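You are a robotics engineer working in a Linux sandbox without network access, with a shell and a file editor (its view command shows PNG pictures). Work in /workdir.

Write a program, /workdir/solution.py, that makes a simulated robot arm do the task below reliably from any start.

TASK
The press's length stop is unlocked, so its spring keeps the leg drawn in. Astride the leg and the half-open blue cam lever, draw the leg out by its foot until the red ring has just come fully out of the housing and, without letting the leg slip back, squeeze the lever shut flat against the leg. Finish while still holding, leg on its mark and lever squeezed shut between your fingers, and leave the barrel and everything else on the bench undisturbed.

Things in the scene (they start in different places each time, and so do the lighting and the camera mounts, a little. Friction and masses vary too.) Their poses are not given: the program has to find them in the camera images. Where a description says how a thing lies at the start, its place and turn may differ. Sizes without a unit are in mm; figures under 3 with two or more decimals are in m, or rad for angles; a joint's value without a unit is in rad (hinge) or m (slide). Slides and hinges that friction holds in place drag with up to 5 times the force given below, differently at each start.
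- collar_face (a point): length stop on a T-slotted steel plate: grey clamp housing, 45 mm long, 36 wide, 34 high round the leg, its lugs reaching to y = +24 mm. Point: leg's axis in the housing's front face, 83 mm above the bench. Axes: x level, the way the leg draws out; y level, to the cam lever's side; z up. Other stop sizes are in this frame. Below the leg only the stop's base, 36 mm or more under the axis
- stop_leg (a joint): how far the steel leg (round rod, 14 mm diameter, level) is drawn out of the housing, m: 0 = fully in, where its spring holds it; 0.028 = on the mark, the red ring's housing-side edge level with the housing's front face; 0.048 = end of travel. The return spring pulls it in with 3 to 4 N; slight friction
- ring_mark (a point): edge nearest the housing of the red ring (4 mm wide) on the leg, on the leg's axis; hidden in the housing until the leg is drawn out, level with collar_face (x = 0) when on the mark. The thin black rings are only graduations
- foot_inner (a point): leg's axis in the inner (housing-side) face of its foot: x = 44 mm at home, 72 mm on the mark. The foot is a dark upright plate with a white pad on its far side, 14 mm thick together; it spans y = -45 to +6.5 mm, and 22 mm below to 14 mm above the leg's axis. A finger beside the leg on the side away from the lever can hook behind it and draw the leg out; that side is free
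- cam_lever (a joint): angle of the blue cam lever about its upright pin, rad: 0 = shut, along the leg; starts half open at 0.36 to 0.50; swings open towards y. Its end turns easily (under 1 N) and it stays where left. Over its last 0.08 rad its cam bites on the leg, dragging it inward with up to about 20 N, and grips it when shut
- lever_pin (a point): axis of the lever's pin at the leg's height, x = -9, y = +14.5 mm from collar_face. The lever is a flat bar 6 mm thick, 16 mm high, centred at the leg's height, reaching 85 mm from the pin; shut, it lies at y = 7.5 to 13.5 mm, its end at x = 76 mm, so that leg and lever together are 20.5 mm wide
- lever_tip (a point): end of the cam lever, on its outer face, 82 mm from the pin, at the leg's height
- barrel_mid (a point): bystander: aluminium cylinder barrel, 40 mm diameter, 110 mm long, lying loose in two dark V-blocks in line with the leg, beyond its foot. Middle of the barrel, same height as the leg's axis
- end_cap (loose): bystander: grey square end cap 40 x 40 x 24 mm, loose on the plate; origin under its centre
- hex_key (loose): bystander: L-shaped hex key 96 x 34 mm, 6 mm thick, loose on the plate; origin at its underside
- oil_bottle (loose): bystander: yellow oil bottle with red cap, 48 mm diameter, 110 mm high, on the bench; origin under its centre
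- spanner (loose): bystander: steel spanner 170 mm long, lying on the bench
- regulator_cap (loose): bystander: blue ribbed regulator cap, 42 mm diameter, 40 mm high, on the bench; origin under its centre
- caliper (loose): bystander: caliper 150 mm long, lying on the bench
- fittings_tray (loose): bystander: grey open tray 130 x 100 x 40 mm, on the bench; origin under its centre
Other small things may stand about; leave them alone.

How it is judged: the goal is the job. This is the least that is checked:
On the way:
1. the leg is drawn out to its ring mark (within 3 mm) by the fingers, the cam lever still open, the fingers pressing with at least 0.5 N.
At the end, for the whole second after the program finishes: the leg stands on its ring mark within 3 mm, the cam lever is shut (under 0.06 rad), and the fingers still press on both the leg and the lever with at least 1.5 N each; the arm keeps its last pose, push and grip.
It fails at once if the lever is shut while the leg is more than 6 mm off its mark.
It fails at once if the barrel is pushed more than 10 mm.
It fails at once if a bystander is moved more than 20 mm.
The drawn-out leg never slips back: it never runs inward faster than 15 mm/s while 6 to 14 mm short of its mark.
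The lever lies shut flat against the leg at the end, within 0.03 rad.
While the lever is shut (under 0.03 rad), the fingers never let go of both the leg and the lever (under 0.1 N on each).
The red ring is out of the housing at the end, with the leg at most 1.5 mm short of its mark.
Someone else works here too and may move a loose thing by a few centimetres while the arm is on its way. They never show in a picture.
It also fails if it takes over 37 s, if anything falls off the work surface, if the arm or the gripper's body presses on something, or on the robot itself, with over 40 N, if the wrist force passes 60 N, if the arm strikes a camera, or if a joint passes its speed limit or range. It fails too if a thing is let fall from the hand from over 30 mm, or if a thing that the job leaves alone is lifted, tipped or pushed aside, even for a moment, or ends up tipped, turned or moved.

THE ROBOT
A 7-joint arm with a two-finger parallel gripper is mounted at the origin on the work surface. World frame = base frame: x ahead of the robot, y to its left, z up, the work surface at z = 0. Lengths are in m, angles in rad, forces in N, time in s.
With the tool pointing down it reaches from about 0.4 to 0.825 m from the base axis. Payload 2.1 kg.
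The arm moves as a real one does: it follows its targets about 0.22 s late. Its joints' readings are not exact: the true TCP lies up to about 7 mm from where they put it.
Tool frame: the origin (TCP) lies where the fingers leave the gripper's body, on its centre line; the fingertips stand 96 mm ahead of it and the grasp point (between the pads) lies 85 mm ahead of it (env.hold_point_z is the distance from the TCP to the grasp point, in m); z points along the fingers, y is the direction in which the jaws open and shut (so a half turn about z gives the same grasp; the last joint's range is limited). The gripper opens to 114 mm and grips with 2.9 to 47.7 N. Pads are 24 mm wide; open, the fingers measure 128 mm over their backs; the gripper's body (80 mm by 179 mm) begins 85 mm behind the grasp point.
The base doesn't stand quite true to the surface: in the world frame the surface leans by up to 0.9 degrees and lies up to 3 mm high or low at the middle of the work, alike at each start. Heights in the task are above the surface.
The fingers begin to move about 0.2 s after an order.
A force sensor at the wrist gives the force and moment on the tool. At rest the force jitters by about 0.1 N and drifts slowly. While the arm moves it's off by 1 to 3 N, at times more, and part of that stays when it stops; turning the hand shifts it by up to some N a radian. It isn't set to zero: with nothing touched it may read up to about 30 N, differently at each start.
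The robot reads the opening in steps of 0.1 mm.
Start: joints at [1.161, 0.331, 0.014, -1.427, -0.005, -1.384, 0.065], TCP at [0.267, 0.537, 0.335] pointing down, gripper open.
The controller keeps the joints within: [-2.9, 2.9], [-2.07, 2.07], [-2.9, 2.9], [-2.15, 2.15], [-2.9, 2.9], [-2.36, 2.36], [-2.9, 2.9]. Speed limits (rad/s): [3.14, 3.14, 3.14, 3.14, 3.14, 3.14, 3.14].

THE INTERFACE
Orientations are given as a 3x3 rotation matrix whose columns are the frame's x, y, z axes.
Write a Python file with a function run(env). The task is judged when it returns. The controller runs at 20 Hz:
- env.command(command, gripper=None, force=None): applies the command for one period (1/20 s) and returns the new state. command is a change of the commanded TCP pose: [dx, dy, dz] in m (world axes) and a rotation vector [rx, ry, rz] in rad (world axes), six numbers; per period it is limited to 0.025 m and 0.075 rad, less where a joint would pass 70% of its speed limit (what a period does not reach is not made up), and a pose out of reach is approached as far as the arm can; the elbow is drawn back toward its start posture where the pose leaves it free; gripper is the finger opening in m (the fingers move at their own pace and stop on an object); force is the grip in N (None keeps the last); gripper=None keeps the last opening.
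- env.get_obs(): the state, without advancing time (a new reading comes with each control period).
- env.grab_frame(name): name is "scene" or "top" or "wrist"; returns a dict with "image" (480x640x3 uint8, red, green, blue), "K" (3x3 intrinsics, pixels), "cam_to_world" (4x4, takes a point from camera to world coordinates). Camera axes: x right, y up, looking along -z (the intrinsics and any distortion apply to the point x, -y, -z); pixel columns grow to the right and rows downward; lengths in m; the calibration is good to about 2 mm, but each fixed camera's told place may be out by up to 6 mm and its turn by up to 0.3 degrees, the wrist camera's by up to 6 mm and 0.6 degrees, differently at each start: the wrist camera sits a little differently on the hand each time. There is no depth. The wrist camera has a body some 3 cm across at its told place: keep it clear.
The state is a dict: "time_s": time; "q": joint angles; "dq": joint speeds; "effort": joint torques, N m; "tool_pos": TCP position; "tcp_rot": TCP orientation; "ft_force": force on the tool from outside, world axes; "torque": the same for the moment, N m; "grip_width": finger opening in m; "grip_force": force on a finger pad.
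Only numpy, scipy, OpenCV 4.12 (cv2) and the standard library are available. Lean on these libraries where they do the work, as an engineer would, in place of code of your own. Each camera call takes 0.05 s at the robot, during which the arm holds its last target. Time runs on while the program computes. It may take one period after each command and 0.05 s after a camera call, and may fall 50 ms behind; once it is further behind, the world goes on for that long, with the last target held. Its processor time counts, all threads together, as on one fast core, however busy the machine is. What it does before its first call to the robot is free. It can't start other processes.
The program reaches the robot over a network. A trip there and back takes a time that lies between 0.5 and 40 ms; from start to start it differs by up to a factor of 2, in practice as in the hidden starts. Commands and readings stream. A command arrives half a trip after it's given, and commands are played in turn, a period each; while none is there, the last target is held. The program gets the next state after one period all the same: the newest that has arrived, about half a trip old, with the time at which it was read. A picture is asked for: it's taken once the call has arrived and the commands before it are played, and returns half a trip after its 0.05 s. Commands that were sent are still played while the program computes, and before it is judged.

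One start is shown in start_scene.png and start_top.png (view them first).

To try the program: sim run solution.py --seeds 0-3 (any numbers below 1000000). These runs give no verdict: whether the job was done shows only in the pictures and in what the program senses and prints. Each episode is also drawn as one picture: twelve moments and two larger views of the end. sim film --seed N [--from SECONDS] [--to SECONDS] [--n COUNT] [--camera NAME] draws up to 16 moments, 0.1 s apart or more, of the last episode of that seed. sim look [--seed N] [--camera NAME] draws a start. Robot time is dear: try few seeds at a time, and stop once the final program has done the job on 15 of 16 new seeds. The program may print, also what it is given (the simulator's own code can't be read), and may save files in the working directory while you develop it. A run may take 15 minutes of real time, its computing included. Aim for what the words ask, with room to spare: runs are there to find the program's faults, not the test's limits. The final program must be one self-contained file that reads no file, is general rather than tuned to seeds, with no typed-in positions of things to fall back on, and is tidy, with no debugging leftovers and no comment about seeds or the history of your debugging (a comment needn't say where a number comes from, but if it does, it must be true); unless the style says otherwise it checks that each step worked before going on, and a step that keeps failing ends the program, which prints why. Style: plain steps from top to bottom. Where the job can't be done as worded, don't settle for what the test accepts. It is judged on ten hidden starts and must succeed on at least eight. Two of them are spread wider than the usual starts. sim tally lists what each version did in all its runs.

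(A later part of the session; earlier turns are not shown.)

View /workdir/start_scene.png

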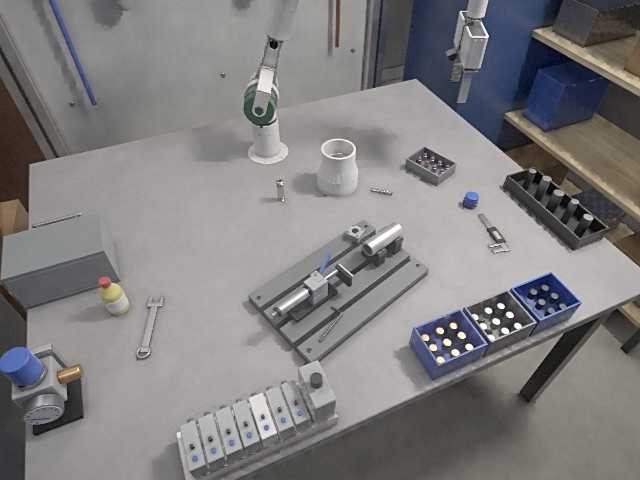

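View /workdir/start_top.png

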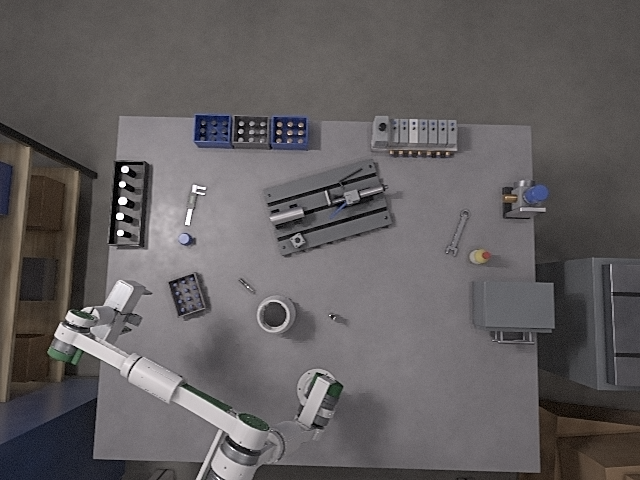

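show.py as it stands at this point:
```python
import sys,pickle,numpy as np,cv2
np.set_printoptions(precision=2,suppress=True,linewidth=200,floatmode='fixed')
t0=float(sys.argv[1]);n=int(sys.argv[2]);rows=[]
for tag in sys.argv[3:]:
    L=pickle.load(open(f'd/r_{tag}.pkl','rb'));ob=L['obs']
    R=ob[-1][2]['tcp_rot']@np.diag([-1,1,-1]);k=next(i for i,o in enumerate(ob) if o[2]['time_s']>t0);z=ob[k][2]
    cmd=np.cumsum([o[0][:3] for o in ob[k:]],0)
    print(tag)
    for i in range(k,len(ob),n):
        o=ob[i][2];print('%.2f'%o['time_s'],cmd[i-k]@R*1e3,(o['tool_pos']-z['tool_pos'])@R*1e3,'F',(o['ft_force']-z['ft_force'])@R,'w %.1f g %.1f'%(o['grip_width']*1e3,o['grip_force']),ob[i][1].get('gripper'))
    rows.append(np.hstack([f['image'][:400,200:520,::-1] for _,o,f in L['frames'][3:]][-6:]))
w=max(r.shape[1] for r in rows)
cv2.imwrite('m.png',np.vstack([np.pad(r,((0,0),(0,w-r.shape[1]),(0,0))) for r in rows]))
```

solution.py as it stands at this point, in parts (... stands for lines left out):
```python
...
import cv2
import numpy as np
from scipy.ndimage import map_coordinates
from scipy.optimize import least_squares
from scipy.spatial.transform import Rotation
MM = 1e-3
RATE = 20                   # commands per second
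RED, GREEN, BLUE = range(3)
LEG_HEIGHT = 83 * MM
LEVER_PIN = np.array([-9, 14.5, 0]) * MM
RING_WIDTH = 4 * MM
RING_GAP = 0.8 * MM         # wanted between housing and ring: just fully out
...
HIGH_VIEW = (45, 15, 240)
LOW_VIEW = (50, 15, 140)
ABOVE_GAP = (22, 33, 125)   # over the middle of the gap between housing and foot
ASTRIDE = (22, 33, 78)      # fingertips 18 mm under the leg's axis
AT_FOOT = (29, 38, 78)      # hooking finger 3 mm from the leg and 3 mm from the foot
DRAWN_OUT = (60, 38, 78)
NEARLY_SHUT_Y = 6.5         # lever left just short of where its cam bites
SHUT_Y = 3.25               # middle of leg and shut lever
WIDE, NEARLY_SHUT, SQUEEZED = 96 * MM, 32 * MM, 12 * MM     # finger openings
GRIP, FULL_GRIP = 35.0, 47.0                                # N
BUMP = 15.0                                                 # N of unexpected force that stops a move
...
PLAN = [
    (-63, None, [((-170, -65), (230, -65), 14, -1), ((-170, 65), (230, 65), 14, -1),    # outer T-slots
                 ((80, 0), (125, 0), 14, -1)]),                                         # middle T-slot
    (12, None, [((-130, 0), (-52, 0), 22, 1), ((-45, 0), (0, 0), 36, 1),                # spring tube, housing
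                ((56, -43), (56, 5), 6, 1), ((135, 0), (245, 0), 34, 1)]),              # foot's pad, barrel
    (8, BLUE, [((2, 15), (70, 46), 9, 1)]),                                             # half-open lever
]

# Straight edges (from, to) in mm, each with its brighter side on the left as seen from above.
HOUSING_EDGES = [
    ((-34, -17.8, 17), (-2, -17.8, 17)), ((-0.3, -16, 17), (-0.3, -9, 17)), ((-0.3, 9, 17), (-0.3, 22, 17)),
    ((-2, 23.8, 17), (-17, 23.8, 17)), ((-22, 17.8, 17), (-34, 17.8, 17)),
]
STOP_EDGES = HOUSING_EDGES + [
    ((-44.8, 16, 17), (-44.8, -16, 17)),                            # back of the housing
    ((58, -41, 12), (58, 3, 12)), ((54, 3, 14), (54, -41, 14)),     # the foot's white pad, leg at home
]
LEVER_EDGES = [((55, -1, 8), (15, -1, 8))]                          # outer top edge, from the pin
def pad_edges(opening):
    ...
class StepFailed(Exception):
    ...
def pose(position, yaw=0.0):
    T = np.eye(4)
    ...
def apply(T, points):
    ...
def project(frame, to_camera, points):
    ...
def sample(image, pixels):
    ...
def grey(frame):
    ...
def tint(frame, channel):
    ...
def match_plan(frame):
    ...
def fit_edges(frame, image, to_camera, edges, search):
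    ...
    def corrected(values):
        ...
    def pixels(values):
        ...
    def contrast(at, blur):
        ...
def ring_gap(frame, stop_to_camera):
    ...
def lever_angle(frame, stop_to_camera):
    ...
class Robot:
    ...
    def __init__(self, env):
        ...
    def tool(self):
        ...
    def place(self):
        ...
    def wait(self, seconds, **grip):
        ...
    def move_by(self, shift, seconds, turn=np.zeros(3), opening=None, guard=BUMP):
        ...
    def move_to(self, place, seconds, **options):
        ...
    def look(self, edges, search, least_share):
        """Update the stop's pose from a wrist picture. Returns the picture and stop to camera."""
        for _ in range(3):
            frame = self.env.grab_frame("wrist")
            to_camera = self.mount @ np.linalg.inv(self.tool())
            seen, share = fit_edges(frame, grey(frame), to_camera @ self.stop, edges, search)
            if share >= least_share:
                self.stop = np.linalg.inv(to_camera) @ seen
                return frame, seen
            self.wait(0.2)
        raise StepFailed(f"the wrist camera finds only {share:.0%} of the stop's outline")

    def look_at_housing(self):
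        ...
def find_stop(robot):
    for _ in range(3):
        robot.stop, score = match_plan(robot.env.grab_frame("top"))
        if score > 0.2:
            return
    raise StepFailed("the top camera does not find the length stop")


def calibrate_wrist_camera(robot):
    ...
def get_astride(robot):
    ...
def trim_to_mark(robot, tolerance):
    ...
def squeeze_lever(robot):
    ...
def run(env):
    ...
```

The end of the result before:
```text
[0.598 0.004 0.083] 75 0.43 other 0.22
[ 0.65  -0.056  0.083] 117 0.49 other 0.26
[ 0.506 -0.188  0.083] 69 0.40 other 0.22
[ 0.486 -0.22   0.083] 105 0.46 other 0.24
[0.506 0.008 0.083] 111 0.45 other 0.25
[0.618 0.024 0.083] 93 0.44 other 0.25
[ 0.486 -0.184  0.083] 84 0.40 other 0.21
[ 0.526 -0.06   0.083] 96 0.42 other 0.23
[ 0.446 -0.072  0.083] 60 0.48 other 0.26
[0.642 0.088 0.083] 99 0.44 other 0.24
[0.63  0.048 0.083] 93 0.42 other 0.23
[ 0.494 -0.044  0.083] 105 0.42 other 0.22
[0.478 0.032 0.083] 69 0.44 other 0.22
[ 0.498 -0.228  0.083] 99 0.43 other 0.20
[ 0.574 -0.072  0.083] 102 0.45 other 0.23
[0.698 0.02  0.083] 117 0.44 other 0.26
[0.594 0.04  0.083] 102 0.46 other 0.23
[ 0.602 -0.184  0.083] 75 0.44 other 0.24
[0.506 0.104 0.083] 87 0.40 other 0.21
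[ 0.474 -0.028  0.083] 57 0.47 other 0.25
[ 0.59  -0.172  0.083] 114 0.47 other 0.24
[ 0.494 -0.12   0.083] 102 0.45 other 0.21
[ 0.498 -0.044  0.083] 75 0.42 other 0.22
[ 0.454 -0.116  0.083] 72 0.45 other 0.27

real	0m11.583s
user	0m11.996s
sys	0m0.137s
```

```bash
cd /workdir; sed -i 's/if score > 0.2:/if score > 0.28:/' solution.py; rm d/r_*; cat solution.py wrap.txt > dev.py; sim run dev.py --seeds 5-8
cat > rep.py <<'E'
# replay logged runs through the solution, printing its internal measurements
import solution as S,pickle,sys,numpy as np,glob,os
np.set_printoptions(precision=1,suppress=True,linewidth=200)
fe,rg=S.fit_edges,S.ring_gap
def f2(fr,im,c,e,s):
    T,q=fe(fr,im,c,e,s);d=np.linalg.inv(c)@T;print('   fit n=%d q=%.2f'%(len(e),q),d[:3,3]*1e3,'%.3f'%np.arctan2(d[1,0],d[0,0]));return T,q
def r2(*a):
    g=rg(*a);print('   ring',None if g is None else round(g*1e3,2));return g
S.fit_edges=f2;S.ring_gap=r2
for p in sorted(glob.glob('d/r_*'),key=os.path.getmtime):
    L=pickle.load(open(p,'rb'));ob=iter(L['obs']);fr=iter(L['frames']);print(p)
    class E:
        def get_obs(s): return L['frames'][0][1]
        def command(s,*a,**k): return next(ob)[2]
        def grab_frame(s,n): return next(fr)[2]
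    S.run(E())
E
python3 rep.py; python3 show.py 15 1000 $(ls -tr d/r_* | grep -o '[0-9]*') >/dev/null
```

View /workdir/m.png

```text
seed 5: ran (23.4 s, 0.68 s of it while the program computed)
  peaks (forces smoothed over 0.04 s; joint_speed as a share of its limit): {'wrist_N': 9.61, 'joint_speed': 0.3}
  printed:
    Done: ring +0.6 mm from the housing, lever at -0.026 rad, gripping with 37 N.
    log 33022
seed 6: ran (22.29 s, 0.67 s of it while the program computed)
  peaks (forces smoothed over 0.04 s; joint_speed as a share of its limit): {'wrist_N': 7.04, 'joint_speed': 0.15}
  printed:
    Done: ring +0.1 mm from the housing, lever at -0.033 rad, gripping with 35 N.
    log 36224
seed 7: ran (25.52 s, 0.72 s of it while the program computed)
  peaks (forces smoothed over 0.04 s; joint_speed as a share of its limit): {'wrist_N': 9.58, 'joint_speed': 0.27}
  printed:
    Done: ring +0.1 mm from the housing, lever at -0.025 rad, gripping with 36 N.
    log 91382
seed 8: ran (22.24 s, 0.59 s of it while the program computed)
  peaks (forces smoothed over 0.04 s; joint_speed as a share of its limit): {'wrist_N': 7.05, 'joint_speed': 0.2}
  printed:
    Done: ring -0.1 mm from the housing, lever at -0.024 rad, gripping with 36 N.
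    log 56336
seed 5 drawn, picture: /workdir/pics/film_10_5.png
seed 6 drawn, picture: /workdir/pics/film_10_6.png
seed 7 drawn, picture: /workdir/pics/film_10_7.png
seed 8 drawn, picture: /workdir/pics/film_10_8.png
4 run
d/r_36224.pkl
   fit n=6 q=0.87 [ 1.   1.4 -4.2] -0.000
   fit n=8 q=1.00 [ 4.  -5.6 -5. ] -0.013
   fit n=8 q=0.94 [-1.   1.8 -0.2] -0.003
   fit n=5 q=0.68 [-0.4  0.5  0. ] 0.000
   fit n=5 q=0.74 [ 0.2  1.1 -0. ] -0.000
   ring -0.4
   fit n=5 q=0.68 [-0.1  0.   0. ] -0.000
   ring 0.7
   fit n=5 q=1.00 [ 0.2 -1.4  0. ] -0.000
   ring 0.8
   fit n=5 q=0.95 [ 0.1 -0.1 -0. ] 0.000
   fit n=1 q=0.75 [ 0. -0.  0.] -0.033
   ring 0.1
Done: ring +0.1 mm from the housing, lever at -0.033 rad, gripping with 35 N.
d/r_56336.pkl
   fit n=6 q=0.66 [-0.1 -3.  -3.7] -0.000
   fit n=8 q=1.00 [ 7.6 -1.1 -7.4] -0.015
   fit n=8 q=0.90 [-0.9  0.7  0.1] -0.005
   fit n=5 q=0.66 [-0.6  0.8  0. ] -0.000
   fit n=5 q=0.58 [ 0.2 -0.3  0. ] 0.000
   ring -0.3
   fit n=5 q=0.58 [0.2 0.5 0. ] 0.000
   ring 0.4
   fit n=5 q=0.87 [-0.4 -1.2  0. ] 0.000
   ring 0.5
   fit n=5 q=0.89 [ 1. -0.  0.] 0.000
   fit n=1 q=0.65 [0. 0. 0.] -0.024
   ring -0.1
Done: ring -0.1 mm from the housing, lever at -0.024 rad, gripping with 36 N.
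d/r_33022.pkl
   fit n=6 q=0.86 [5.8 0.7 1.6] 0.000
   fit n=8 q=1.00 [ 2.3  1.8 -4.3] -0.008
   fit n=8 q=0.98 [-1.2  0.3  0.8] -0.003
   fit n=5 q=0.76 [-0.5 -0.1  0. ] -0.000
   fit n=5 q=0.68 [ 0.2  0.5 -0. ] 0.000
   ring 0.3
   fit n=5 q=0.71 [ 0.6 -0.4  0. ] -0.000
   ring -1.7
   fit n=5 q=0.71 [-0. -0.  0.] 0.000
   ring -1.2
   fit n=5 q=0.71 [-1.2 -0.   0. ] -0.000
   ring 0.5
   fit n=5 q=0.68 [ 0.1 -0.   0. ] -0.000
   fit n=1 q=1.00 [0. 0. 0.] -0.026
   ring 0.6
Done: ring +0.6 mm from the housing, lever at -0.026 rad, gripping with 37 N.
d/r_91382.pkl
   fit n=6 q=0.93 [ 1.4 -1.8 -1.4] 0.000
   fit n=8 q=1.00 [ 8.2 -0.3 -4.6] -0.013
   fit n=8 q=0.91 [-1.7  0.4  0.4] -0.005
   fit n=5 q=0.87 [-0.7  0.2  0. ] -0.000
   fit n=5 q=0.89 [0.1 0.2 0. ] 0.000
   ring -0.0
   fit n=5 q=0.97 [ 0.1 -0.4 -0. ] 0.000
   ring -1.0
   fit n=5 q=1.00 [-0.1 -0.   0. ] 0.000
   ring -0.5
   fit n=5 q=0.97 [ 0.   0.1 -0. ] 0.000
   ring -0.3
   fit n=5 q=1.00 [-0. -0.  0.] 0.000
   ring -0.1
   fit n=5 q=0.97 [0. 0. 0.] 0.000
   ring -0.1
   fit n=5 q=0.95 [-0.  -0.1  0. ] 0.000
   fit n=1 q=0.95 [-0. -0.  0.] -0.025
   ring 0.1
Done: ring +0.1 mm from the housing, lever at -0.025 rad, gripping with 36 N.
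```

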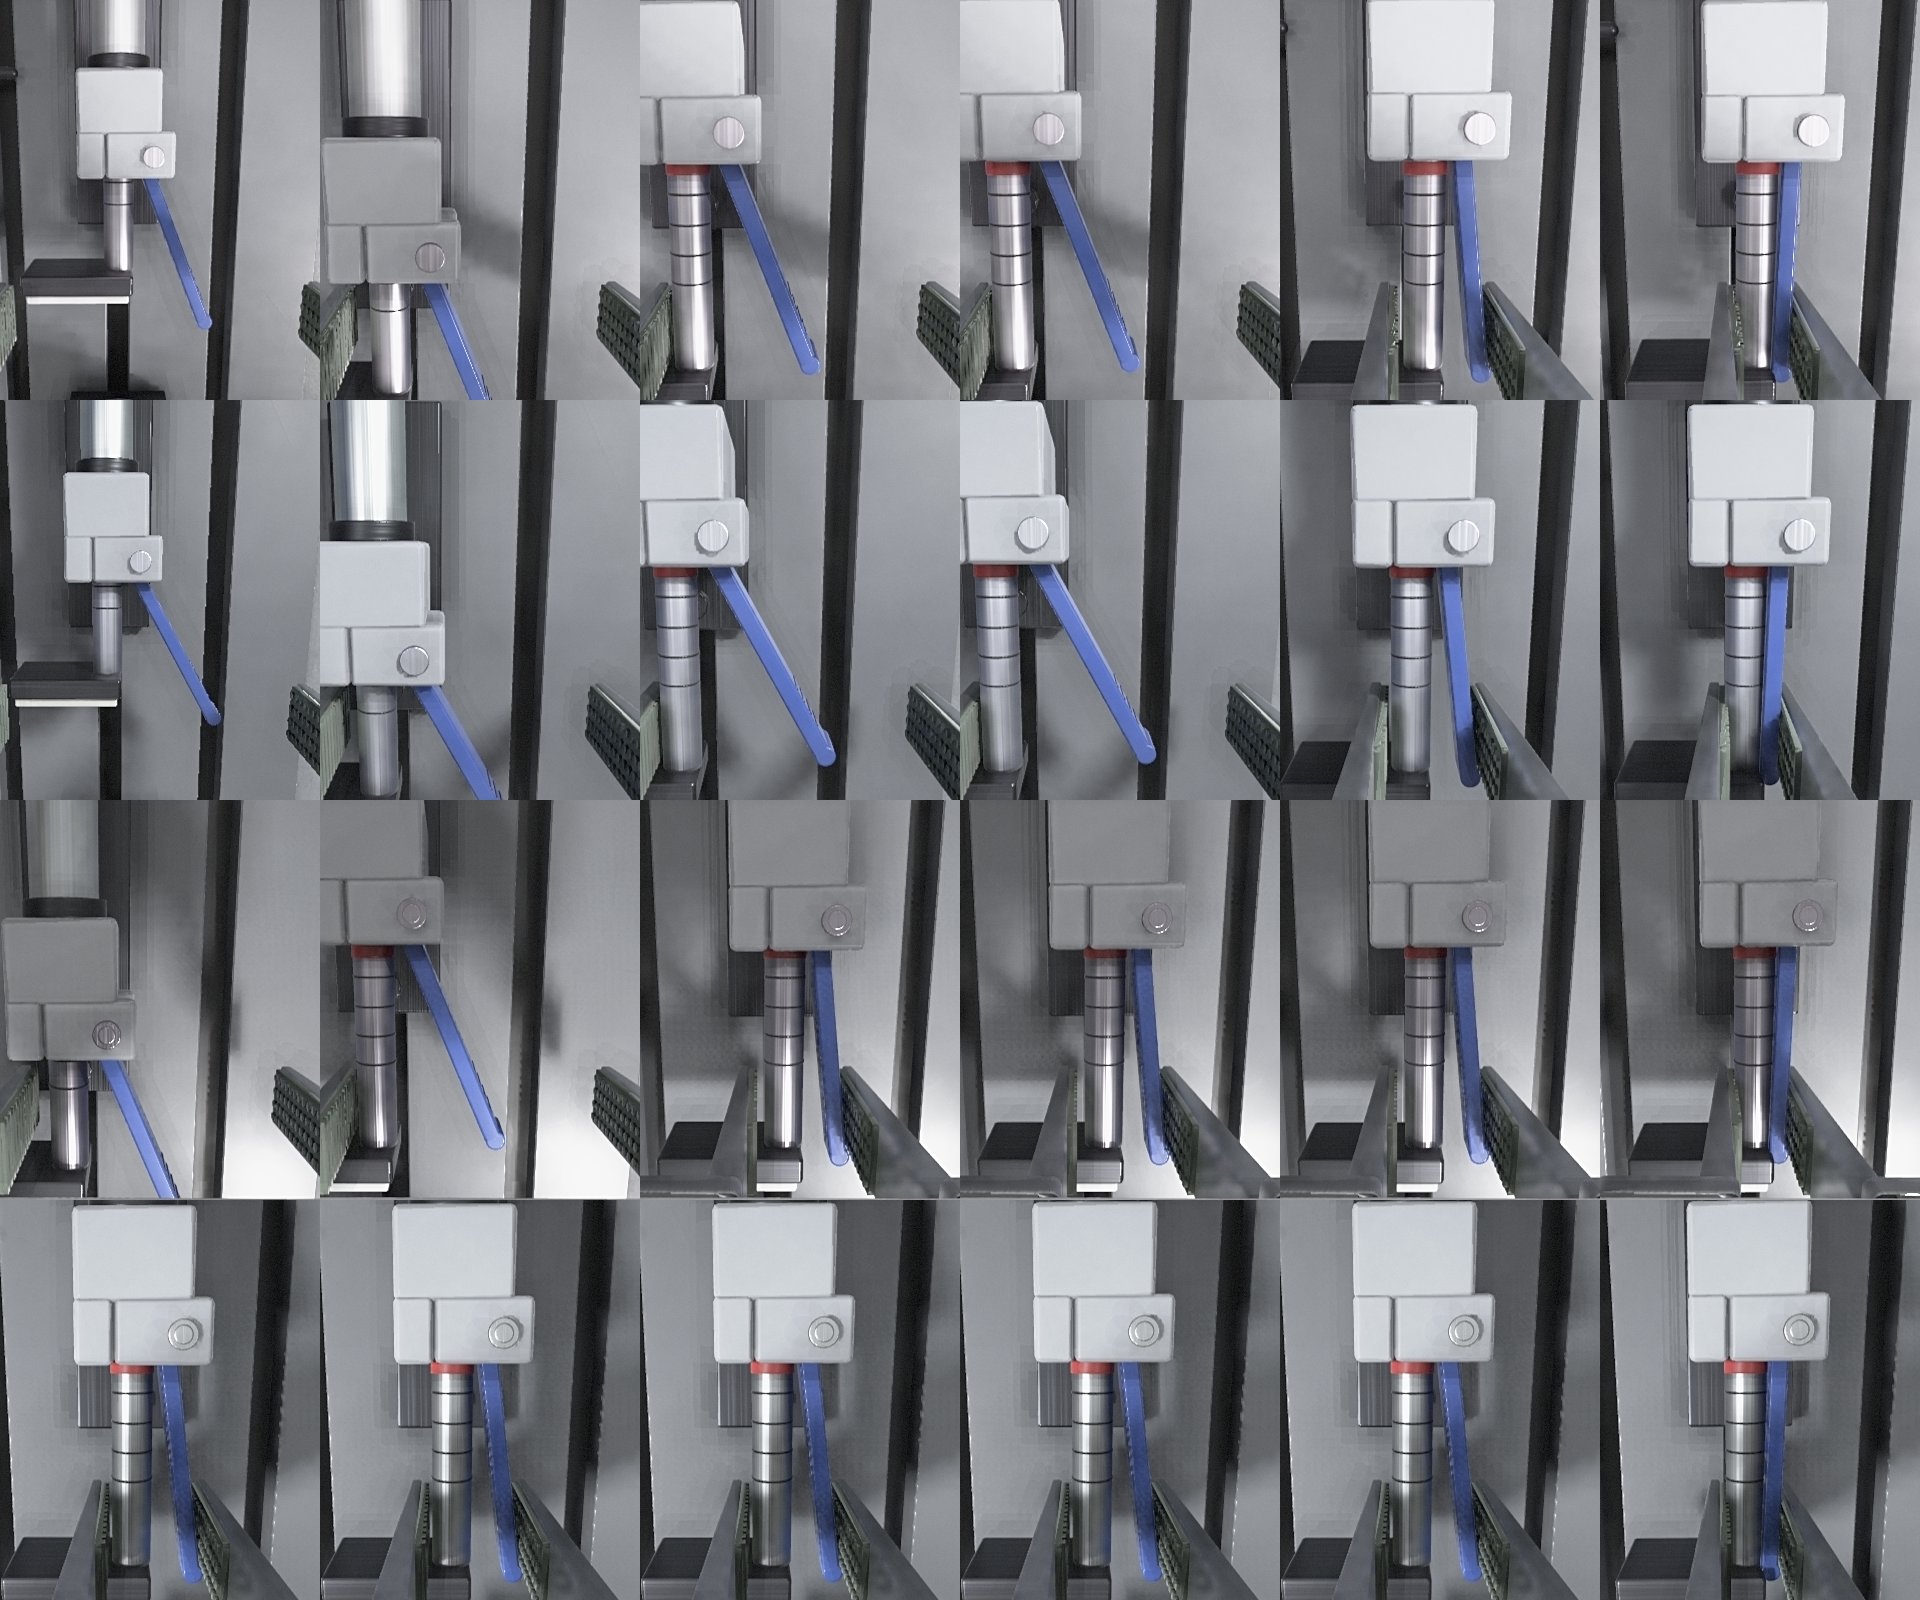

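```bash
cd /workdir; python3 show.py 10.6 3 91382 | tail -n 62;  python3 show.py 10.6 3 33022 | tail -n 48; python3 -c "
import pickle,cv2,numpy as np
R=[]
for t in (33022,56336):
  L=pickle.load(open(f'd/r_{t}.pkl','rb'));im=L['frames'][-2][2]['image'][110:190,270:440].astype(float)
  n=2*im.min(2)-im.max(2)
  R.append(cv2.resize(np.hstack([im[...,::-1],np.dstack([n]*3)]).clip(0,255).astype(np.uint8),None,fx=5,fy=5,interpolation=cv2.INTER_NEAREST))
cv2.imwrite('m.png',np.vstack(R))"
```

View /workdir/m.png

```text
14.64 [36.75  5.09  0.19] [36.69  4.61  0.69] F [-4.65 -3.13 -1.31] w 96.0 g 2.2 0.095547913
14.79 [36.76  4.01  0.19] [36.86  4.58  0.70] F [-4.59 -2.85 -1.15] w 96.0 g 2.2 0.093261484375
14.94 [36.77  2.16  0.20] [37.42  3.95  0.68] F [-4.69 -3.32 -0.89] w 94.6 g 2.2 0.089354752
15.09 [36.79 -0.30  0.20] [38.30  2.54  0.65] F [-4.38 -3.27 -0.60] w 91.7 g 2.2 0.084151776625
15.24 [36.82 -3.23  0.21] [38.66  0.40  0.66] F [-4.49 -3.02 -0.90] w 87.1 g 2.2 0.077976619
15.39 [36.84 -6.46  0.22] [38.87 -2.26  0.70] F [-4.49 -3.21 -0.47] w 81.5 g 2.2 0.071153339875
15.54 [36.87 -9.84  0.23] [39.05 -5.35  0.68] F [-4.43 -2.57 -0.68] w 75.1 g 2.2 0.06400600000000001
15.69 [ 36.90 -13.23   0.23] [39.18 -8.73  0.71] F [-4.52 -2.95 -0.96] w 68.1 g 2.2 0.05685866012500001
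15.84 [ 36.92 -16.46   0.24] [ 39.30 -12.23   0.72] F [-4.08 -2.88 -0.56] w 61.0 g 2.2 0.050035381
15.99 [ 36.95 -19.38   0.25] [ 40.84 -15.02   0.77] F [-2.63 -2.13 -0.68] w 54.0 g 2.8 0.043860223375
16.14 [ 36.97 -21.85   0.26] [ 40.37 -17.41   0.82] F [-1.92 -1.16  0.33] w 47.4 g 2.3 0.03865724799999999
16.29 [ 36.98 -23.70   0.26] [ 38.53 -20.13   0.84] F [-2.16 -1.24  0.39] w 41.5 g 2.2 0.034750515625
16.44 [ 36.99 -24.78   0.26] [ 36.41 -22.12   0.79] F [-3.23 -2.01  0.61] w 36.8 g 1.8 0.032464087
16.59 [ 36.99 -25.00   0.26] [ 35.91 -23.74   0.76] F [-3.32 -0.91  1.67] w 33.7 g 2.4 0.032
16.74 [ 36.99 -25.00   0.26] [ 35.98 -24.40   0.70] F [-3.80 -0.58  2.15] w 32.1 g 2.6 0.032
16.89 [ 36.99 -25.00   0.26] [ 36.03 -24.54   0.69] F [-4.47  0.26  3.02] w 32.0 g 2.6 0.032
17.04 [ 36.99 -25.00   0.26] [ 36.12 -24.55   0.67] F [-5.10  1.00  3.76] w 32.0 g 2.6 0.032
17.25 [ 37.06 -25.00   0.26] [ 36.18 -24.56   0.67] F [-5.31  1.43  4.26] w 32.0 g 2.6 None
17.40 [ 37.76 -24.99   0.27] [ 36.19 -24.57   0.67] F [-5.52  1.53  4.40] w 32.0 g 2.7 None
17.55 [ 38.46 -24.99   0.27] [ 36.27 -24.58   0.65] F [-5.52  1.66  4.56] w 32.0 g 2.7 None
17.70 [ 38.52 -24.99   0.27] [ 36.48 -24.63   0.55] F [-5.96  1.87  4.54] w 32.0 g 2.8 None
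17.85 [ 38.52 -24.99   0.27] [ 36.53 -24.64   0.54] F [-6.07  2.17  4.44] w 32.0 g 2.9 None
18.00 [ 38.52 -24.99   0.27] [ 36.58 -24.62   0.53] F [-6.28  2.02  4.92] w 32.0 g 2.9 None
18.15 [ 38.52 -24.99   0.27] [ 36.62 -24.63   0.54] F [-6.40  2.17  4.87] w 32.0 g 2.9 None
18.37 [ 38.70 -24.99   0.27] [ 36.66 -24.65   0.49] F [-6.43  2.10  4.60] w 32.0 g 2.9 None
18.52 [ 39.28 -24.98   0.28] [ 36.66 -24.63   0.48] F [-6.51  2.00  4.65] w 32.0 g 3.0 None
18.67 [ 39.63 -24.98   0.28] [ 36.75 -24.67   0.50] F [-6.81  2.16  4.95] w 32.0 g 3.0 None
18.82 [ 39.63 -24.98   0.28] [ 36.79 -24.67   0.49] F [-6.93  2.31  5.32] w 32.0 g 3.1 None
18.97 [ 39.63 -24.98   0.28] [ 36.83 -24.69   0.40] F [-7.17  2.13  4.97] w 32.0 g 3.1 None
19.12 [ 39.63 -24.98   0.28] [ 36.90 -24.69   0.45] F [-7.11  2.15  4.86] w 32.0 g 3.1 None
19.27 [ 39.63 -24.98   0.28] [ 36.92 -24.66   0.43] F [-7.18  2.15  5.01] w 32.0 g 3.1 None
19.48 [ 39.93 -24.98   0.28] [ 36.86 -24.69   0.39] F [-7.19  2.28  5.02] w 32.0 g 3.1 None
19.63 [ 40.42 -24.97   0.28] [ 36.93 -24.70   0.44] F [-7.22  2.13  4.66] w 32.0 g 3.2 None
19.78 [ 40.56 -24.97   0.28] [ 36.99 -24.73   0.42] F [-7.49  2.48  5.05] w 32.0 g 3.3 None
19.93 [ 40.56 -24.97   0.28] [ 37.23 -24.77   0.29] F [-7.10  2.14  4.53] w 32.0 g 3.2 None
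20.08 [ 40.56 -24.97   0.28] [ 37.26 -24.75   0.31] F [-7.17  2.27  4.75] w 32.0 g 3.2 None
20.23 [ 40.56 -24.97   0.28] [ 37.26 -24.77   0.29] F [-7.21  2.23  4.66] w 32.0 g 3.3 None
20.44 [ 40.60 -24.97   0.28] [ 37.27 -24.77   0.32] F [-7.47  2.28  4.74] w 32.0 g 3.4 None
20.59 [ 40.95 -24.97   0.28] [ 37.30 -24.73   0.31] F [-7.40  2.24  4.62] w 32.0 g 3.4 None
20.74 [ 41.30 -24.96   0.29] [ 37.27 -24.76   0.31] F [-7.63  2.15  4.48] w 32.0 g 3.4 None
20.89 [ 41.33 -24.96   0.29] [ 37.33 -24.78   0.29] F [-7.72  2.37  4.95] w 32.0 g 3.4 None
21.04 [ 41.33 -24.96   0.29] [ 37.38 -24.79   0.31] F [-7.81  2.48  5.03] w 32.0 g 3.4 None
21.19 [ 41.33 -24.96   0.29] [ 37.37 -24.81   0.30] F [-7.90  2.50  5.16] w 32.0 g 3.5 None
21.34 [ 41.33 -24.96   0.29] [ 37.38 -24.79   0.29] F [-7.90  2.55  5.14] w 32.0 g 3.5 None
21.56 [ 41.33 -25.02   0.29] [ 37.38 -24.79   0.30] F [-7.89  2.37  5.08] w 32.0 g 3.5 0.031779345703124996
21.71 [ 41.33 -25.26   0.29] [ 37.42 -24.78   0.29] F [-7.99  2.33  5.09] w 32.0 g 3.5 0.030691481689453123
21.86 [ 41.34 -25.67   0.29] [ 37.40 -25.08   0.27] F [-7.83  2.00  4.97] w 31.4 g 3.4 0.028878374999999998
22.01 [ 41.34 -26.20   0.29] [ 37.55 -25.70   0.33] F [-7.43  1.37  4.31] w 30.0 g 3.4 0.026537819091796873
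22.16 [ 41.34 -26.80   0.29] [ 37.58 -26.65   0.31] F [-7.36  0.46  3.21] w 27.8 g 3.3 0.023867607421875
22.31 [ 41.35 -27.43   0.29] [ 37.61 -27.73   0.30] F [-6.98 -0.90  2.57] w 25.4 g 3.2 0.021065533447265625
22.46 [ 41.35 -28.05   0.29] [ 37.61 -28.96   0.31] F [-6.70 -2.17  1.26] w 22.6 g 3.1 0.018329390624999997
22.61 [ 41.36 -28.61   0.29] [ 37.65 -28.75   0.18] F [-6.98 -0.17  2.62] w 19.9 g 8.5 0.015856972412109375
22.76 [ 41.36 -29.06   0.30] [ 37.59 -29.33   0.15] F [-6.62 -0.65  2.67] w 17.8 g 33.9 0.013846072265624999
22.91 [ 41.37 -29.36   0.30] [ 37.58 -29.50   0.19] F [-6.55  0.25  3.35] w 17.7 g 35.8 0.012494483642578127
23.06 [ 41.37 -29.48   0.30] [ 37.59 -29.56   0.14] F [-6.83  0.89  3.66] w 17.7 g 36.1 0.012
23.21 [ 41.37 -29.48   0.30] [ 37.60 -29.59   0.15] F [-6.93  1.03  3.89] w 17.7 g 36.3 0.012
23.36 [ 41.37 -29.48   0.30] [ 37.59 -29.59   0.16] F [-7.10  1.00  3.91] w 17.7 g 36.3 0.012
23.51 [ 41.37 -29.48   0.30] [ 37.57 -29.61   0.15] F [-6.95  1.09  3.82] w 17.7 g 36.3 0.012
23.66 [ 41.37 -29.48   0.30] [ 37.61 -29.59   0.14] F [-7.08  1.10  3.96] w 17.7 g 36.3 0.012
23.81 [ 41.37 -29.48   0.30] [ 37.59 -29.61   0.14] F [-7.05  0.96  4.04] w 17.7 g 36.3 None
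23.96 [ 41.37 -29.48   0.30] [ 37.62 -29.61   0.14] F [-7.05  1.14  4.01] w 17.7 g 36.3 None
24.11 [ 41.37 -29.48   0.30] [ 37.61 -29.62   0.15] F [-7.00  1.10  4.17] w 17.7 g 36.3 None
14.78 [36.69  3.66  0.50] [36.96  5.07  0.44] F [-4.33  0.39 -4.77] w 95.9 g 2.1 0.093261484375
14.93 [36.71  1.76  0.50] [37.13  4.39  0.63] F [-4.54  0.72 -3.73] w 94.7 g 2.1 0.089354752
15.07 [36.73 -0.76  0.50] [37.23  2.88  0.62] F [-4.07  1.19 -3.22] w 91.7 g 2.1 0.084151776625
15.22 [36.75 -3.76  0.50] [37.31  0.68  0.59] F [-4.43  1.61 -2.96] w 87.4 g 2.0 0.077976619
15.38 [36.78 -7.08  0.50] [37.34 -2.11  0.58] F [-3.87  1.05 -3.10] w 81.8 g 1.9 0.071153339875
15.53 [ 36.80 -10.55   0.50] [37.39 -5.33  0.57] F [-3.58  1.57 -3.16] w 75.3 g 1.9 0.06400600000000001
15.68 [ 36.83 -14.02   0.51] [37.42 -8.78  0.54] F [-3.97  0.86 -3.09] w 68.5 g 1.7 0.05685866012500001
15.82 [ 36.86 -17.34   0.51] [ 37.31 -12.32   0.52] F [-3.47  0.69 -3.25] w 61.2 g 1.7 0.050035381
15.97 [ 36.88 -20.33   0.51] [ 37.55 -15.73   0.52] F [-2.74  0.69 -3.98] w 54.2 g 3.2 0.043860223375
16.12 [ 36.90 -22.86   0.51] [ 39.02 -18.81   0.75] F [-2.43 -0.71 -2.87] w 47.6 g 2.8 0.03865724799999999
16.27 [ 36.92 -24.76   0.51] [ 39.03 -21.55   0.95] F [-2.12 -0.96 -2.65] w 41.8 g 2.5 0.034750515625
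16.43 [ 36.93 -25.87   0.51] [ 38.22 -23.84   1.00] F [-1.96 -0.89 -1.95] w 37.1 g 2.3 0.032464087
16.57 [ 36.93 -26.10   0.51] [ 35.75 -25.60   0.94] F [-2.62  1.08  0.34] w 33.7 g 2.8 0.032
16.73 [ 36.93 -26.10   0.51] [ 35.68 -26.36   0.94] F [-2.84  1.19  0.82] w 32.3 g 2.6 0.032
16.88 [ 36.93 -26.10   0.51] [ 35.65 -26.51   0.93] F [-3.30  1.81  2.02] w 32.0 g 2.5 0.032
17.02 [ 36.93 -26.10   0.51] [ 35.66 -26.56   0.89] F [-3.67  2.78  3.66] w 32.0 g 2.3 0.032
17.24 [ 37.02 -26.09   0.51] [ 35.70 -26.60   0.79] F [-4.84  3.20  4.93] w 32.0 g 2.7 None
17.39 [ 37.99 -26.09   0.51] [ 35.67 -26.67   0.74] F [-4.99  3.37  5.11] w 32.0 g 2.7 None
17.54 [ 38.96 -26.08   0.52] [ 35.75 -26.65   0.72] F [-5.61  3.35  5.68] w 32.0 g 2.8 None
17.69 [ 39.05 -26.08   0.52] [ 36.07 -26.64   0.69] F [-5.83  3.14  5.04] w 32.0 g 2.8 None
17.84 [ 39.05 -26.08   0.52] [ 36.15 -26.68   0.63] F [-6.05  2.91  4.49] w 32.0 g 2.8 None
17.99 [ 39.05 -26.08   0.52] [ 36.21 -26.70   0.61] F [-6.15  3.27  5.22] w 32.0 g 2.9 None
18.14 [ 39.05 -26.08   0.52] [ 36.26 -26.72   0.53] F [-6.33  3.36  5.44] w 32.0 g 3.0 None
18.36 [ 39.32 -26.08   0.52] [ 36.36 -26.78   0.48] F [-6.45  3.70  5.36] w 32.0 g 3.0 None
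18.51 [ 40.22 -26.07   0.52] [ 36.43 -26.80   0.44] F [-6.82  3.46  5.36] w 32.0 g 3.1 None
18.66 [ 40.75 -26.06   0.52] [ 36.55 -26.77   0.41] F [-7.05  3.29  5.59] w 32.0 g 3.2 None
18.81 [ 40.75 -26.06   0.52] [ 36.65 -26.77   0.45] F [-7.25  3.13  5.29] w 32.0 g 3.3 None
18.96 [ 40.75 -26.06   0.52] [ 36.69 -26.79   0.41] F [-7.15  3.21  5.15] w 32.0 g 3.3 None
19.11 [ 40.75 -26.06   0.52] [ 36.74 -26.83   0.39] F [-7.52  3.29  5.63] w 32.0 g 3.3 None
19.26 [ 40.75 -26.06   0.52] [ 36.95 -26.86   0.33] F [-7.28  3.11  4.81] w 32.0 g 3.3 None
19.48 [ 40.75 -26.13   0.52] [ 36.99 -26.90   0.29] F [-7.29  3.22  5.17] w 32.0 g 3.4 0.03150951635742187
19.62 [ 40.76 -26.32   0.52] [ 36.99 -26.95   0.25] F [-7.18  3.43  5.37] w 31.9 g 3.4 0.030157927734375
19.77 [ 40.76 -26.60   0.52] [ 37.02 -27.30   0.25] F [-6.74  2.11  4.93] w 31.0 g 3.4 0.028147027587890623
19.93 [ 40.76 -26.95   0.52] [ 37.02 -27.98   0.29] F [-6.16  0.31  2.14] w 29.3 g 3.3 0.025674609374999997
20.07 [ 40.76 -27.33   0.52] [ 37.06 -28.90   0.30] F [-5.98 -0.70  0.33] w 27.2 g 3.2 0.022938466552734373
20.23 [ 40.77 -27.72   0.52] [ 37.04 -30.01   0.30] F [-5.39 -2.37 -1.11] w 24.6 g 3.1 0.020136392578125
20.38 [ 40.77 -28.09   0.52] [ 37.09 -29.91   0.32] F [-5.82 -0.04  0.95] w 21.8 g 4.7 0.017466180908203125
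20.52 [ 40.77 -28.42   0.52] [ 37.12 -29.60   0.25] F [-6.01  0.20  1.85] w 19.3 g 16.4 0.015125625
20.68 [ 40.77 -28.67   0.52] [ 37.04 -30.08   0.22] F [-6.11 -0.03  1.32] w 17.8 g 35.7 0.013312518310546875
20.82 [ 40.78 -28.83   0.52] [ 37.06 -30.13   0.22] F [-6.14  0.60  1.90] w 17.8 g 35.9 0.012224654296875002
20.98 [ 40.78 -28.86   0.52] [ 37.07 -30.16   0.23] F [-6.24  0.85  2.23] w 17.8 g 36.0 0.012
21.12 [ 40.78 -28.86   0.52] [ 37.06 -30.19   0.24] F [-6.34  0.92  2.69] w 17.8 g 36.1 0.012
21.27 [ 40.78 -28.86   0.52] [ 37.06 -30.20   0.19] F [-6.47  1.11  3.22] w 17.8 g 36.2 0.012
21.43 [ 40.78 -28.86   0.52] [ 37.08 -30.22   0.21] F [-6.56  1.12  3.73] w 17.8 g 36.2 0.012
21.57 [ 40.78 -28.86   0.52] [ 37.10 -30.22   0.18] F [-6.52  1.44  4.23] w 17.8 g 36.3 None
21.73 [ 40.78 -28.86   0.52] [ 37.12 -30.24   0.19] F [-6.61  1.60  4.57] w 17.8 g 36.4 None
21.88 [ 40.78 -28.86   0.52] [ 37.13 -30.26   0.18] F [-6.58  1.74  5.00] w 17.7 g 36.5 None
22.02 [ 40.78 -28.86   0.52] [ 37.11 -30.28   0.19] F [-6.66  1.90  5.52] w 17.7 g 36.6 None
```

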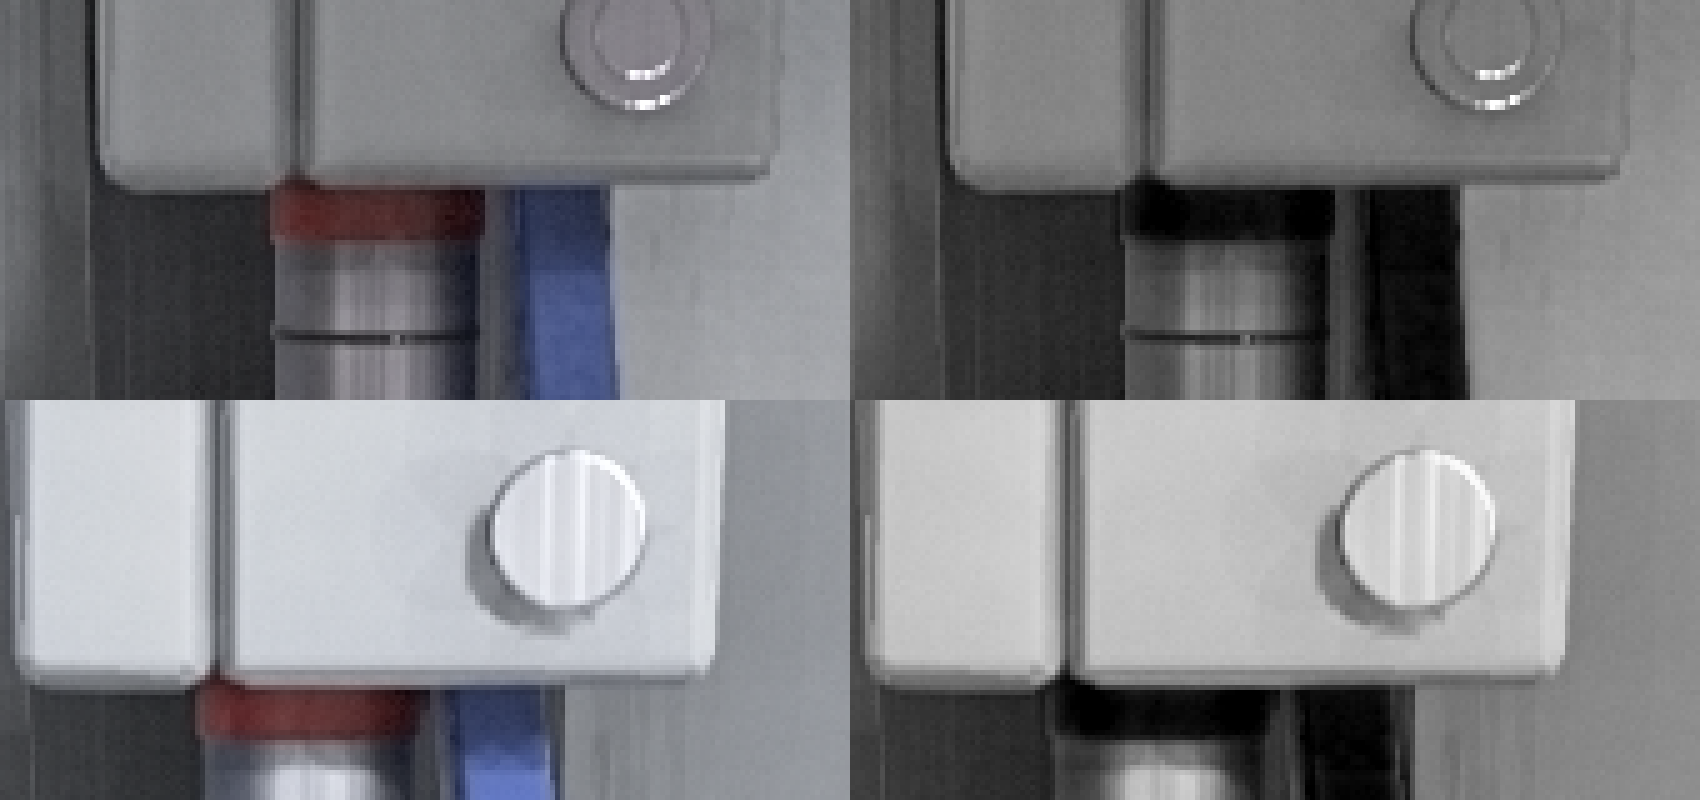

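```bash
cd /workdir; python3 - <<'E'
s=open('solution.py').read()
def R(a,b):
    global s
    assert s.count(a)==1,a
    s=s.replace(a,b)
R('''def tint(''','''def neutral(frame):
    """Brightness with coloured things made dark, so the grey housing stands out from the lever."""
    image = frame["image"].astype(np.float32)
    return 2 * image.min(axis=2) - image.max(axis=2)


def tint(''')
R("fit_edges(frame, grey(frame), to_camera @","fit_edges(frame, neutral(frame), to_camera @")
R("((-0.3, -16, 17), (-0.3, -9, 17)), ((-0.3, 9, 17), (-0.3, 22, 17))","((-0.1, -16, 17), (-0.1, -9, 17)), ((-0.3, 8, 17), (-0.3, 16, 17))")
open('solution.py','w').write(s)
E
python3 rep.py 2>&1 | grep -v "^  File\|^    [a-zA-Z~^]"; cat > t3.py <<'E'
from solution import *
import pickle,glob
np.set_printoptions(precision=2,suppress=True,linewidth=200)
# same frames, stop pose held by kinematics from the low view: scatter of the housing fit
for p in sorted(glob.glob('d/r_*')):
    L=pickle.load(open(p,'rb'));F=L['frames']
    def T(o): t=pose(o['tool_pos']);t[:3,:3]=o['tcp_rot'];return t
    S,_=match_plan(F[0][2]);_,o,f=F[1]
    M,_=fit_edges(f,tint(f,1),np.linalg.inv(f['cam_to_world'])@T(o),pad_edges(o['grip_width']),(.01,.01,.01,0))
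    for k,s in((2,(.03,.03,.012,.08)),(3,(.006,.006,.006,.02))):
        _,o,f=F[k];C=M@np.linalg.inv(T(o));A,q=fit_edges(f,neutral(f),C@S,STOP_EDGES,s);S=np.linalg.inv(C)@A
    print(p,q)
    for _,o,f in F[4:]:
        C=M@np.linalg.inv(T(o))@S;A,q=fit_edges(f,neutral(f),C,HOUSING_EDGES,(.004,.004,0,0));g=ring_gap(f,A)
        x=apply(np.linalg.inv(S),o['tool_pos'])[0]*1e3
        print('  ',(np.linalg.inv(C)@A)[:2,3]*1e3,'q%.2f'%q,g and 'gap %.1f  x-gap %.1f'%(g*1e3,x-g*1e3))
E
python3 t3.py
```

```text
d/r_36224.pkl
   fit n=6 q=0.87 [ 1.   1.4 -4.2] -0.000
   fit n=8 q=1.00 [ 4.  -5.6 -5. ] -0.013
   fit n=8 q=0.94 [-1.   1.8 -0.1] -0.004
   fit n=5 q=0.67 [-0.5  0.5  0. ] 0.000
   fit n=5 q=0.75 [0.3 1.1 0. ] 0.000
   ring -0.3
   fit n=5 q=0.69 [-0.  0. -0.] 0.000
   ring 0.7
   fit n=5 q=1.00 [ 0.2 -1.4  0. ] 0.000
   ring 0.8
   fit n=5 q=0.97 [ 0.1 -0.1  0. ] -0.000
   fit n=1 q=0.75 [0. 0. 0.] -0.032
   ring 0.1
Done: ring +0.1 mm from the housing, lever at -0.032 rad, gripping with 35 N.
d/r_56336.pkl
   fit n=6 q=0.66 [-0.1 -3.  -3.7] -0.000
   fit n=8 q=1.00 [ 7.6 -1.1 -7.3] -0.018
   fit n=8 q=0.89 [-0.9  0.7  0. ] -0.004
   fit n=5 q=0.64 [-0.6  0.8  0. ] 0.000
   fit n=5 q=0.72 [ 0.3 -0.1  0. ] -0.000
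   ring -0.3
   fit n=5 q=0.64 [ 0.1  0.4 -0. ] -0.000
   ring 0.4
   fit n=5 q=0.92 [ 0.4 -1.3 -0. ] 0.000
   ring -0.3
   fit n=5 q=0.97 [0.1 1.8 0. ] -0.000
   ring -0.0
Traceback (most recent call last):
StopIteration
d/r_33022.pkl 0.9791666666666666
   [-0.43 -0.11] q0.72 None
   [-0.16  0.31] q0.67 gap 0.2  x-gap 59.5
   [0.16 0.04] q0.78 gap -1.6  x-gap 59.9
   [0.16 0.02] q0.78 gap -1.0  x-gap 60.0
   [0.22 0.06] q0.78 gap -0.6  x-gap 60.2
   [0.22 0.03] q0.64 gap -0.4  x-gap 60.1
d/r_36224.pkl 0.9375
   [-0.46  0.48] q0.69 None
   [-0.21  1.48] q0.75 gap -0.3  x-gap 59.2
   [-0.26  1.5 ] q0.69 gap 0.7  x-gap 59.2
   [-0.13  0.18] q1.00 gap 0.8  x-gap 59.4
   [-0.   0.1] q0.97 gap 0.1  x-gap 59.6
d/r_56336.pkl 0.8854166666666666
   [-0.65  0.73] q0.64 None
   [-0.35  0.87] q0.58 gap -0.3  x-gap 59.4
   [-0.26  0.76] q0.61 gap 0.4  x-gap 59.6
   [ 0.15 -0.21] q0.89 gap -0.3  x-gap 59.8
   [ 0.14 -0.26] q0.97 gap -0.0  x-gap 59.8
d/r_91382.pkl 0.9166666666666666
   [-0.62  0.13] q0.86 None
   [-0.6   0.29] q0.89 gap 0.1  x-gap 58.5
   [-0.53 -0.02] q0.97 gap -0.9  x-gap 58.8
   [-0.56 -0.02] q1.00 gap -0.5  x-gap 58.9
   [-0.63  0.  ] q0.97 gap -0.3  x-gap 58.9
   [-0.57  0.  ] q1.00 gap -0.0  x-gap 59.0
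   [-0.56  0.  ] q0.97 gap -0.0  x-gap 59.1
   [-0.62 -0.08] q0.94 gap 0.1  x-gap 59.2
```

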